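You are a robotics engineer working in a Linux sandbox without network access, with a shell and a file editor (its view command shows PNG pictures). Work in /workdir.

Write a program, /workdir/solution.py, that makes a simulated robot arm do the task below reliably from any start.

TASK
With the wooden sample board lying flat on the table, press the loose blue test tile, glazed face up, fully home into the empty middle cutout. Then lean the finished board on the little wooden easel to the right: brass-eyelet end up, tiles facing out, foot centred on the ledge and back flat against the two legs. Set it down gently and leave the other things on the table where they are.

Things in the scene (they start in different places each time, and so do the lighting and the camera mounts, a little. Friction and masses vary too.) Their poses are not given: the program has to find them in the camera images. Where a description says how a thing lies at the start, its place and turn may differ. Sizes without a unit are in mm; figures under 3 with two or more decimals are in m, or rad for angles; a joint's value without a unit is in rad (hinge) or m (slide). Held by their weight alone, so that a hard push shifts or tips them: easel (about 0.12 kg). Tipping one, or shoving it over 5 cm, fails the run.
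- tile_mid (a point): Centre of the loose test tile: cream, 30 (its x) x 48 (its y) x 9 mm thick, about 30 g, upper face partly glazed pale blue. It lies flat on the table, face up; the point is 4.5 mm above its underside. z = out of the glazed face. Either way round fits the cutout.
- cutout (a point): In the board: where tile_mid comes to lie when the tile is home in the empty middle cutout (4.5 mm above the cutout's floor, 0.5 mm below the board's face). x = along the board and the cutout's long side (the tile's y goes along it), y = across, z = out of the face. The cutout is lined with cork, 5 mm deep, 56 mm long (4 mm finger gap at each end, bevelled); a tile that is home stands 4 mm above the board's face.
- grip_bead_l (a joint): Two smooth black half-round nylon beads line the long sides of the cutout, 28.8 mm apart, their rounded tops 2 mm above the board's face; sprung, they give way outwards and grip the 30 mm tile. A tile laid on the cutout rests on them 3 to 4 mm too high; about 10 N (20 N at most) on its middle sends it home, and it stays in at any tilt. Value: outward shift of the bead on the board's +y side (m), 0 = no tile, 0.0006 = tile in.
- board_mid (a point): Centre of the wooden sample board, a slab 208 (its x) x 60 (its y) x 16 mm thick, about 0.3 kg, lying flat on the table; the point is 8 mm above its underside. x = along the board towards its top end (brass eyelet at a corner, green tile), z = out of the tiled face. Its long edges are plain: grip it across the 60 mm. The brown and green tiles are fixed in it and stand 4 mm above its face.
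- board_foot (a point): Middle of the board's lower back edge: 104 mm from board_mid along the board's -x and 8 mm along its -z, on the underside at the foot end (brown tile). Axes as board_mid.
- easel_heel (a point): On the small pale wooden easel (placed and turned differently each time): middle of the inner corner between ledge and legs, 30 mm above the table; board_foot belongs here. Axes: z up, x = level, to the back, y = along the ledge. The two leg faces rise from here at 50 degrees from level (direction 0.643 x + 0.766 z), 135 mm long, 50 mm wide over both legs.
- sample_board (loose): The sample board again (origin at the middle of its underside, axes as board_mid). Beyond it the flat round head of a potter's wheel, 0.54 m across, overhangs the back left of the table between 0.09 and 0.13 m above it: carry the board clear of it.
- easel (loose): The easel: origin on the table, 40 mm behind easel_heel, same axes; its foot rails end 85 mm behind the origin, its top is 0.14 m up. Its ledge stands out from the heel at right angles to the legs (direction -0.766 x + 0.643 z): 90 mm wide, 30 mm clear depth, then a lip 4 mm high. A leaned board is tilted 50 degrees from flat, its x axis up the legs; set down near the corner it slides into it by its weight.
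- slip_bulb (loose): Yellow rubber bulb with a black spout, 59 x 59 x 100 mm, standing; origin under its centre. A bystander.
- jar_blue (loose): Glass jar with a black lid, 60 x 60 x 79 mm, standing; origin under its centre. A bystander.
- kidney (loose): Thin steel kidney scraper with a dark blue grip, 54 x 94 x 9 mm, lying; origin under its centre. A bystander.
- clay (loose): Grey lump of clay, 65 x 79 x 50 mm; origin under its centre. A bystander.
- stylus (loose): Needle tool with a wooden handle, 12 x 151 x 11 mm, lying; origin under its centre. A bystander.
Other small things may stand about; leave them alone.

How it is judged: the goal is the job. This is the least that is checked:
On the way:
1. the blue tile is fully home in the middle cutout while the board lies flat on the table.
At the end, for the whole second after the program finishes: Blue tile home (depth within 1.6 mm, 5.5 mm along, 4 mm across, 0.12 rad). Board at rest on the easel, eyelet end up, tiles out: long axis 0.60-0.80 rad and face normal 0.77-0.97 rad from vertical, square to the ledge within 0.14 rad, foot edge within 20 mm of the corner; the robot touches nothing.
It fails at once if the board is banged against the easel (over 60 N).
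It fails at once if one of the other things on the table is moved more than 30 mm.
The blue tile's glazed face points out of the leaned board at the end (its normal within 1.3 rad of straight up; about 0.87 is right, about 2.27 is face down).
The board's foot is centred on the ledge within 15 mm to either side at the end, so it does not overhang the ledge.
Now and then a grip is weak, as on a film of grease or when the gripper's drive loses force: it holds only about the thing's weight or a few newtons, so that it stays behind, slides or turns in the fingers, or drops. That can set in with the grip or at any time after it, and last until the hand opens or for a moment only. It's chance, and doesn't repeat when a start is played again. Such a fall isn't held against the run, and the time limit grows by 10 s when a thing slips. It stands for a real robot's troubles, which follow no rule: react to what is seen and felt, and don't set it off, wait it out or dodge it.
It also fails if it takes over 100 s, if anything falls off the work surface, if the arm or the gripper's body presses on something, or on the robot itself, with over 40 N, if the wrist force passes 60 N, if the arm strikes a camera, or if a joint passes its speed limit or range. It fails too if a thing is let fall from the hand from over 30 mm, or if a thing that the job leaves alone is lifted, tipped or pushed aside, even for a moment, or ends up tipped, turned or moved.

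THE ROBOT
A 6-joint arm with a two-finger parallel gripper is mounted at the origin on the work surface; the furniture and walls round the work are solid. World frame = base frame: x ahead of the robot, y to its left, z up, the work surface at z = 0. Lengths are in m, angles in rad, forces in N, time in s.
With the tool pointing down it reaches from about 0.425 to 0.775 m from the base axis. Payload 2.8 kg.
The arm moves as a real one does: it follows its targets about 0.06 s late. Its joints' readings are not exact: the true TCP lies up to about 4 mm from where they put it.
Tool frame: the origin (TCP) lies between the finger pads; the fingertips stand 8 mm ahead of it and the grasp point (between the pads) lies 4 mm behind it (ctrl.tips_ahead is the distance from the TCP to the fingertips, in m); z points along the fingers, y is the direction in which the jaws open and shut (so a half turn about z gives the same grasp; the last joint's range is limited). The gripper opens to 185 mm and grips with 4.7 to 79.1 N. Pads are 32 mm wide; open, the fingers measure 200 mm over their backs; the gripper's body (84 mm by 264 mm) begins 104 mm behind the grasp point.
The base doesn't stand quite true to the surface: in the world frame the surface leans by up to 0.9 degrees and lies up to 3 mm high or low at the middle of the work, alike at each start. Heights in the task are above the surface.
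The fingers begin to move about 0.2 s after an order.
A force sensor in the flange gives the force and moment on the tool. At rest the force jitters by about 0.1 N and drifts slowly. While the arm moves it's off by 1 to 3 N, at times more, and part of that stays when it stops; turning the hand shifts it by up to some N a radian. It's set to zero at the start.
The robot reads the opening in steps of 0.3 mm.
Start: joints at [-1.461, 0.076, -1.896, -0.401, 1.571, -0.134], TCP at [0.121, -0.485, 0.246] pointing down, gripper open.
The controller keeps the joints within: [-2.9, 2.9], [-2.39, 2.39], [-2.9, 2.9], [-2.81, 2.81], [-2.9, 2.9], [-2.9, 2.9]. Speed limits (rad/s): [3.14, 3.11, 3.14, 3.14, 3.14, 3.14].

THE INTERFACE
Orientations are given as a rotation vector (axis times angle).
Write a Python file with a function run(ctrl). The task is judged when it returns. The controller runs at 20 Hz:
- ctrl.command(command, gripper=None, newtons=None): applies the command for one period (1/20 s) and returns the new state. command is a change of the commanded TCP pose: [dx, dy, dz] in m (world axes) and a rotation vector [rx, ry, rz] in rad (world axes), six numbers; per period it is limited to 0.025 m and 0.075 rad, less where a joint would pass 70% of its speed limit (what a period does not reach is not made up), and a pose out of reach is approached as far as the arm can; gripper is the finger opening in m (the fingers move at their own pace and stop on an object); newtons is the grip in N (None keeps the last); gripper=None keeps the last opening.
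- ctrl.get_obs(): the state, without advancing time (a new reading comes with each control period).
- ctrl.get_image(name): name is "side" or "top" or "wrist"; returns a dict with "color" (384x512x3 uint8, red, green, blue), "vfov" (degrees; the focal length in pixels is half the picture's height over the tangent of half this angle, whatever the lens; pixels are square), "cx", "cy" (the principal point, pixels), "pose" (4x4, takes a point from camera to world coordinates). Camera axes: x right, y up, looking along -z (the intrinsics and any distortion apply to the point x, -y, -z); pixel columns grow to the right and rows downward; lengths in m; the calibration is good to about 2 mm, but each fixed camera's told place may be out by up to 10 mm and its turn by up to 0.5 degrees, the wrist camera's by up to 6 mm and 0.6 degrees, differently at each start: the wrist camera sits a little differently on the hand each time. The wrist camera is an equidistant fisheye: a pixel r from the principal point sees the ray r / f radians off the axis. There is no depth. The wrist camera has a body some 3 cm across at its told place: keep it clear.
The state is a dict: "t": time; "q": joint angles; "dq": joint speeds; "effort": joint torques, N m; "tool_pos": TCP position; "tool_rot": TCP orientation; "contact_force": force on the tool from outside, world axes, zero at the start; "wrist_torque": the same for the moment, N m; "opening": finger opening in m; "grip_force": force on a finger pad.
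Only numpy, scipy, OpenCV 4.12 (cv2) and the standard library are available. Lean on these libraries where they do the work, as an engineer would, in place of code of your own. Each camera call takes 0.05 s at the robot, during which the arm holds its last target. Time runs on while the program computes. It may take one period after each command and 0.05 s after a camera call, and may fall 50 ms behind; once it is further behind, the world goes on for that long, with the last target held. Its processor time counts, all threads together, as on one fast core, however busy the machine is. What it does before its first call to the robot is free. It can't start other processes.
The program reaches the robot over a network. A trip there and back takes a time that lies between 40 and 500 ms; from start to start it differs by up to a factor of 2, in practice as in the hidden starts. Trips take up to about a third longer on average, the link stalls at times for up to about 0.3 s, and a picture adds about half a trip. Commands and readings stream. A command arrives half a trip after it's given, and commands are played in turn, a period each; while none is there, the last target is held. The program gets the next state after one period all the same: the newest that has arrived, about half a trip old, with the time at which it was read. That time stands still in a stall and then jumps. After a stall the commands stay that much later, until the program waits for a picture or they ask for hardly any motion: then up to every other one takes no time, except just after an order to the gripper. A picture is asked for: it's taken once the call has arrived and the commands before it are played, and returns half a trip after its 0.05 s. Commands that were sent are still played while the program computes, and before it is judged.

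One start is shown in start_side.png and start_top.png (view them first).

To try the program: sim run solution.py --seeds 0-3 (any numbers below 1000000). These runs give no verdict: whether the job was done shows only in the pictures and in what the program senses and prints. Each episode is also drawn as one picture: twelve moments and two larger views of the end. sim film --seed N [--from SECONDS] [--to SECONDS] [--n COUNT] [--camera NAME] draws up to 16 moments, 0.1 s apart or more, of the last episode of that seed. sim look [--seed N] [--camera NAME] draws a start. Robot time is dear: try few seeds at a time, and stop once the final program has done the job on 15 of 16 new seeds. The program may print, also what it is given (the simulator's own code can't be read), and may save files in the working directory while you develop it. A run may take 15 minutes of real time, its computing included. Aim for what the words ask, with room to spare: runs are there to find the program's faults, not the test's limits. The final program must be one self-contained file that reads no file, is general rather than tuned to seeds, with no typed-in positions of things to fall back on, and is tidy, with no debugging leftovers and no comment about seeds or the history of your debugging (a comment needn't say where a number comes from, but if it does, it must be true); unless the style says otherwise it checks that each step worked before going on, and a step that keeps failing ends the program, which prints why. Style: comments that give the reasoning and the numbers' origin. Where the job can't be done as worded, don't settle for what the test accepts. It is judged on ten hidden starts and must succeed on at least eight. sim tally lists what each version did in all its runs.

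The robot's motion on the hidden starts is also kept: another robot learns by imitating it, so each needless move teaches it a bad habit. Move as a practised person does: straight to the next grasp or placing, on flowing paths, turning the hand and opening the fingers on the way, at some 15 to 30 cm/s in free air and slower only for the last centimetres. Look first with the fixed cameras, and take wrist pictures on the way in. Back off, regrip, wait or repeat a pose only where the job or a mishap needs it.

View /workdir/start_side.png

View /workdir/start_top.png

```bash
cd /workdir; ls -la; sim --help; sim run --help; sim look --help; sim film --help; nproc; python3 -V
```

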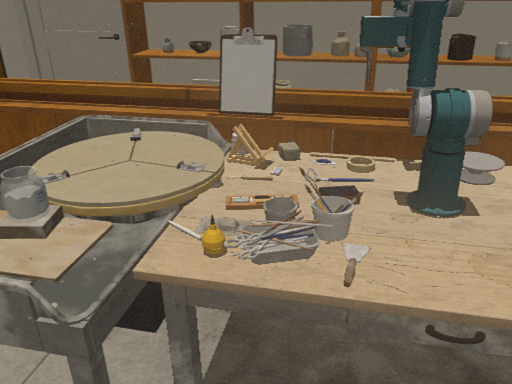

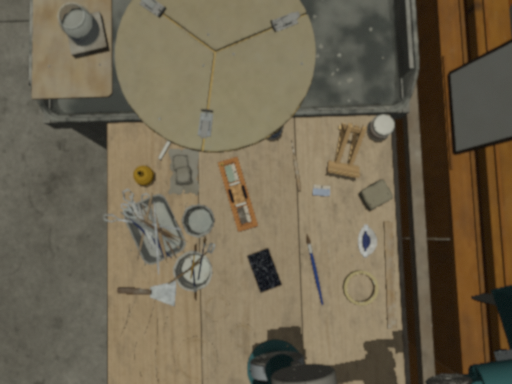

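```text
total 568
drwxr-xr-x  3 agent agent   4096 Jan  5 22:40 .
drwxr-xr-x 23 root  root    4096 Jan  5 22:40 ..
drwxr-xr-x  2 agent agent   4096 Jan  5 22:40 pics
-rw-r--r--  1 agent agent 339833 Jan  1  1970 start_side.png
-rw-r--r--  1 agent agent 225677 Jan  1  1970 start_top.png
usage: sim [-h] {run,look,film,tally} ...

positional arguments:
  {run,look,film,tally}

options:
  -h, --help            show this help message and exit
usage: sim run [-h] [--seeds SEEDS] [--film] program

positional arguments:
  program

options:
  -h, --help     show this help message and exit
  --seeds SEEDS
  --film
usage: sim look [-h] [--seed SEED] [--camera CAMERA]

options:
  -h, --help       show this help message and exit
  --seed SEED
  --camera CAMERA
usage: sim film [-h] [--seed SEED] [--from START] [--to STOP] [--n N]
                [--camera CAMERA]

options:
  -h, --help       show this help message and exit
  --seed SEED
  --from START
  --to STOP
  --n N
  --camera CAMERA
4
Python 3.13.15
```

```bash
cd /workdir; for s in 0 1 2 3 4 5; do sim look --seed $s --camera top; done; sim look --seed 0 --camera wrist; ls pics; sim tally
mkdir -p dev data; cat > dev/grab.py <<'E'
import numpy as np, pickle, time
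def run(ctrl):
    o=ctrl.get_obs(); d={'obs':o}
    print(o, ctrl.tips_ahead, [a for a in dir(ctrl) if not a.startswith('_')])
    for n in ('top','side','wrist'):
        d[n]=ctrl.get_image(n); print(n,{k:v for k,v in d[n].items() if k!='color'}, ctrl.get_obs()['t'])
    pickle.dump(d,open('/workdir/data/start_%d.pkl'%(time.time()*1000),'wb'))
E
time sim run dev/grab.py --seeds 0; ls data
```

```text
picture: /workdir/pics/look_1.png
picture: /workdir/pics/look_2.png
picture: /workdir/pics/look_3.png
picture: /workdir/pics/look_4.png
picture: /workdir/pics/look_5.png
picture: /workdir/pics/look_6.png
picture: /workdir/pics/look_7.png
look_1.png
look_2.png
look_3.png
look_4.png
look_5.png
look_6.png
look_7.png
no runs yet
seed 0: ran (2.49 s)
  peaks (forces smoothed over 0.04 s; joint_speed as a share of its limit): {'wrist_N': 0.03, 'joint_speed': 0.0}
  printed:
    {'t': 0.0, 'q': array([-1.46100215,  0.07674487, -1.89645281, -0.40047828,  1.57079961,
           -0.13401028]), 'dq': array([ 0.00101286, -0.00096433, -0.0025091 , -0.00080079, -0.00225895,
           -0.00053836]), 'effort': array([-3.34456801e-02, -2.75549691e+01,  1.81387888e+01, -5.42710167e+00,
           -1.64039603e-03,  7.45104986e-03]), 'tool_pos': array([ 0.12066241, -0.48474187,  0.24571389]), 'tool_rot': array([-2.47399832e+00,  1.93397854e+00,  2.10536545e-03]), 'contact_force': array([0., 0., 0.]), 'wrist_torque': array([-3.98621999e-05, -5.60873888e-04,  3.39278448e-04]), 'grip_force': 0.0, 'opening': 0.18450699999999998} 0.008 ['MotionError', 'command', 'get_image', 'get_obs', 'tips_ahead']
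    top {'vfov': 43.55957352076471, 'cx': 245.56430125184286, 'cy': 190.30482214393487, 'pose': array([[-1.70814541e-04,  9.96175654e-01, -8.73729779e-02,
             3.99543839e-01],
           [-9.99986234e-01, -6.28376555e-04, -5.20940509e-03,
             6.10088343e-02],
           [-5.24438566e-03,  8.73708852e-02,  9.96162047e-01,
             1.36117461e+00],
           [ 0.00000000e+00,  0.00000000e+00,  0.00000000e+00,
             1.00000000e+00]])} 0.2833
    side {'vfov': 45.96114835912057, 'cx': 257.98416628448047, 'cy': 186.5882330761714, 'pose': array([[-0.97543697,  0.0777142 , -0.2061146 ,  0.21916029],
           [-0.21995498, -0.39434107,  0.89225273,  1.2296705 ],
           [-0.01193875,  0.91567223,  0.40174848,  0.57968593],
           [ 0.        ,  0.        ,  0.        ,  1.        ]])} 0.6917
    wrist {'vfov': 65.70646984690485, 'cx': 256.0434425137702, 'cy': 189.04787310332017, 'pose': array([[-9.70505088e-01,  2.34755588e-01,  5.48606227e-02,
             1.38785915e-01],
           [-2.41079086e-01, -9.44220023e-01, -2.24342199e-01,
            -5.57641957e-01],
           [-8.65086361e-04, -2.30950994e-01,  9.72964999e-01,
             4.47319269e-01],
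           [ 0.00000000e+00,  0.00000000e+00,  0.00000000e+00,
             1.00000000e+00]])} 1.075
1 run
start_1799213858474.pkl

real	0m4.759s
user	0m0.032s
sys	0m0.004s
```

```bash
cd /workdir; ls -la . dev data pics; python3 -c "
import cv2,numpy as np
ims=[cv2.imread('pics/look_%d.png'%i) for i in range(1,7)]
print(ims[0].shape)
ims=[cv2.resize(i[90:330,130:430],None,fx=2,fy=2,interpolation=cv2.INTER_CUBIC) for i in ims]
cv2.imwrite('pics/m.png',np.vstack([np.hstack(ims[:3]),np.hstack(ims[3:])]))"
```

View /workdir/pics/m.png

View /workdir/pics/look_7.png

```text
.:
total 576
drwxr-xr-x  5 agent agent   4096 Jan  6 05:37 .
drwxr-xr-x 23 root  root    4096 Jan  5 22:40 ..
drwxr-xr-x  2 agent agent   4096 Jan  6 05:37 data
drwxr-xr-x  2 agent agent   4096 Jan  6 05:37 dev
drwxr-xr-x  2 agent agent   4096 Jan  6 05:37 pics
-rw-r--r--  1 agent agent 339833 Jan  1  1970 start_side.png
-rw-r--r--  1 agent agent 225677 Jan  1  1970 start_top.png

data:
total 1740
drwxr-xr-x 2 agent agent    4096 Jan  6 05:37 .
drwxr-xr-x 5 agent agent    4096 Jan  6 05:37 ..
-rw-r--r-- 1 agent agent 1771005 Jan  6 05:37 start_1799213858474.pkl

dev:
total 12
drwxr-xr-x 2 agent agent 4096 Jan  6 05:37 .
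drwxr-xr-x 5 agent agent 4096 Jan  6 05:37 ..
-rw-r--r-- 1 agent agent  382 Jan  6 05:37 grab.py

pics:
total 1548
drwxr-xr-x 2 agent agent   4096 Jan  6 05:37 .
drwxr-xr-x 5 agent agent   4096 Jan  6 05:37 ..
-rw-r--r-- 1 agent agent 218903 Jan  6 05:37 look_1.png
-rw-r--r-- 1 agent agent 223369 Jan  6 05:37 look_2.png
-rw-r--r-- 1 agent agent 223424 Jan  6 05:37 look_3.png
-rw-r--r-- 1 agent agent 222858 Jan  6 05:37 look_4.png
-rw-r--r-- 1 agent agent 224897 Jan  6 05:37 look_5.png
-rw-r--r-- 1 agent agent 227675 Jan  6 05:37 look_6.png
-rw-r--r-- 1 agent agent 223867 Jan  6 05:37 look_7.png
(384, 512, 3)
```

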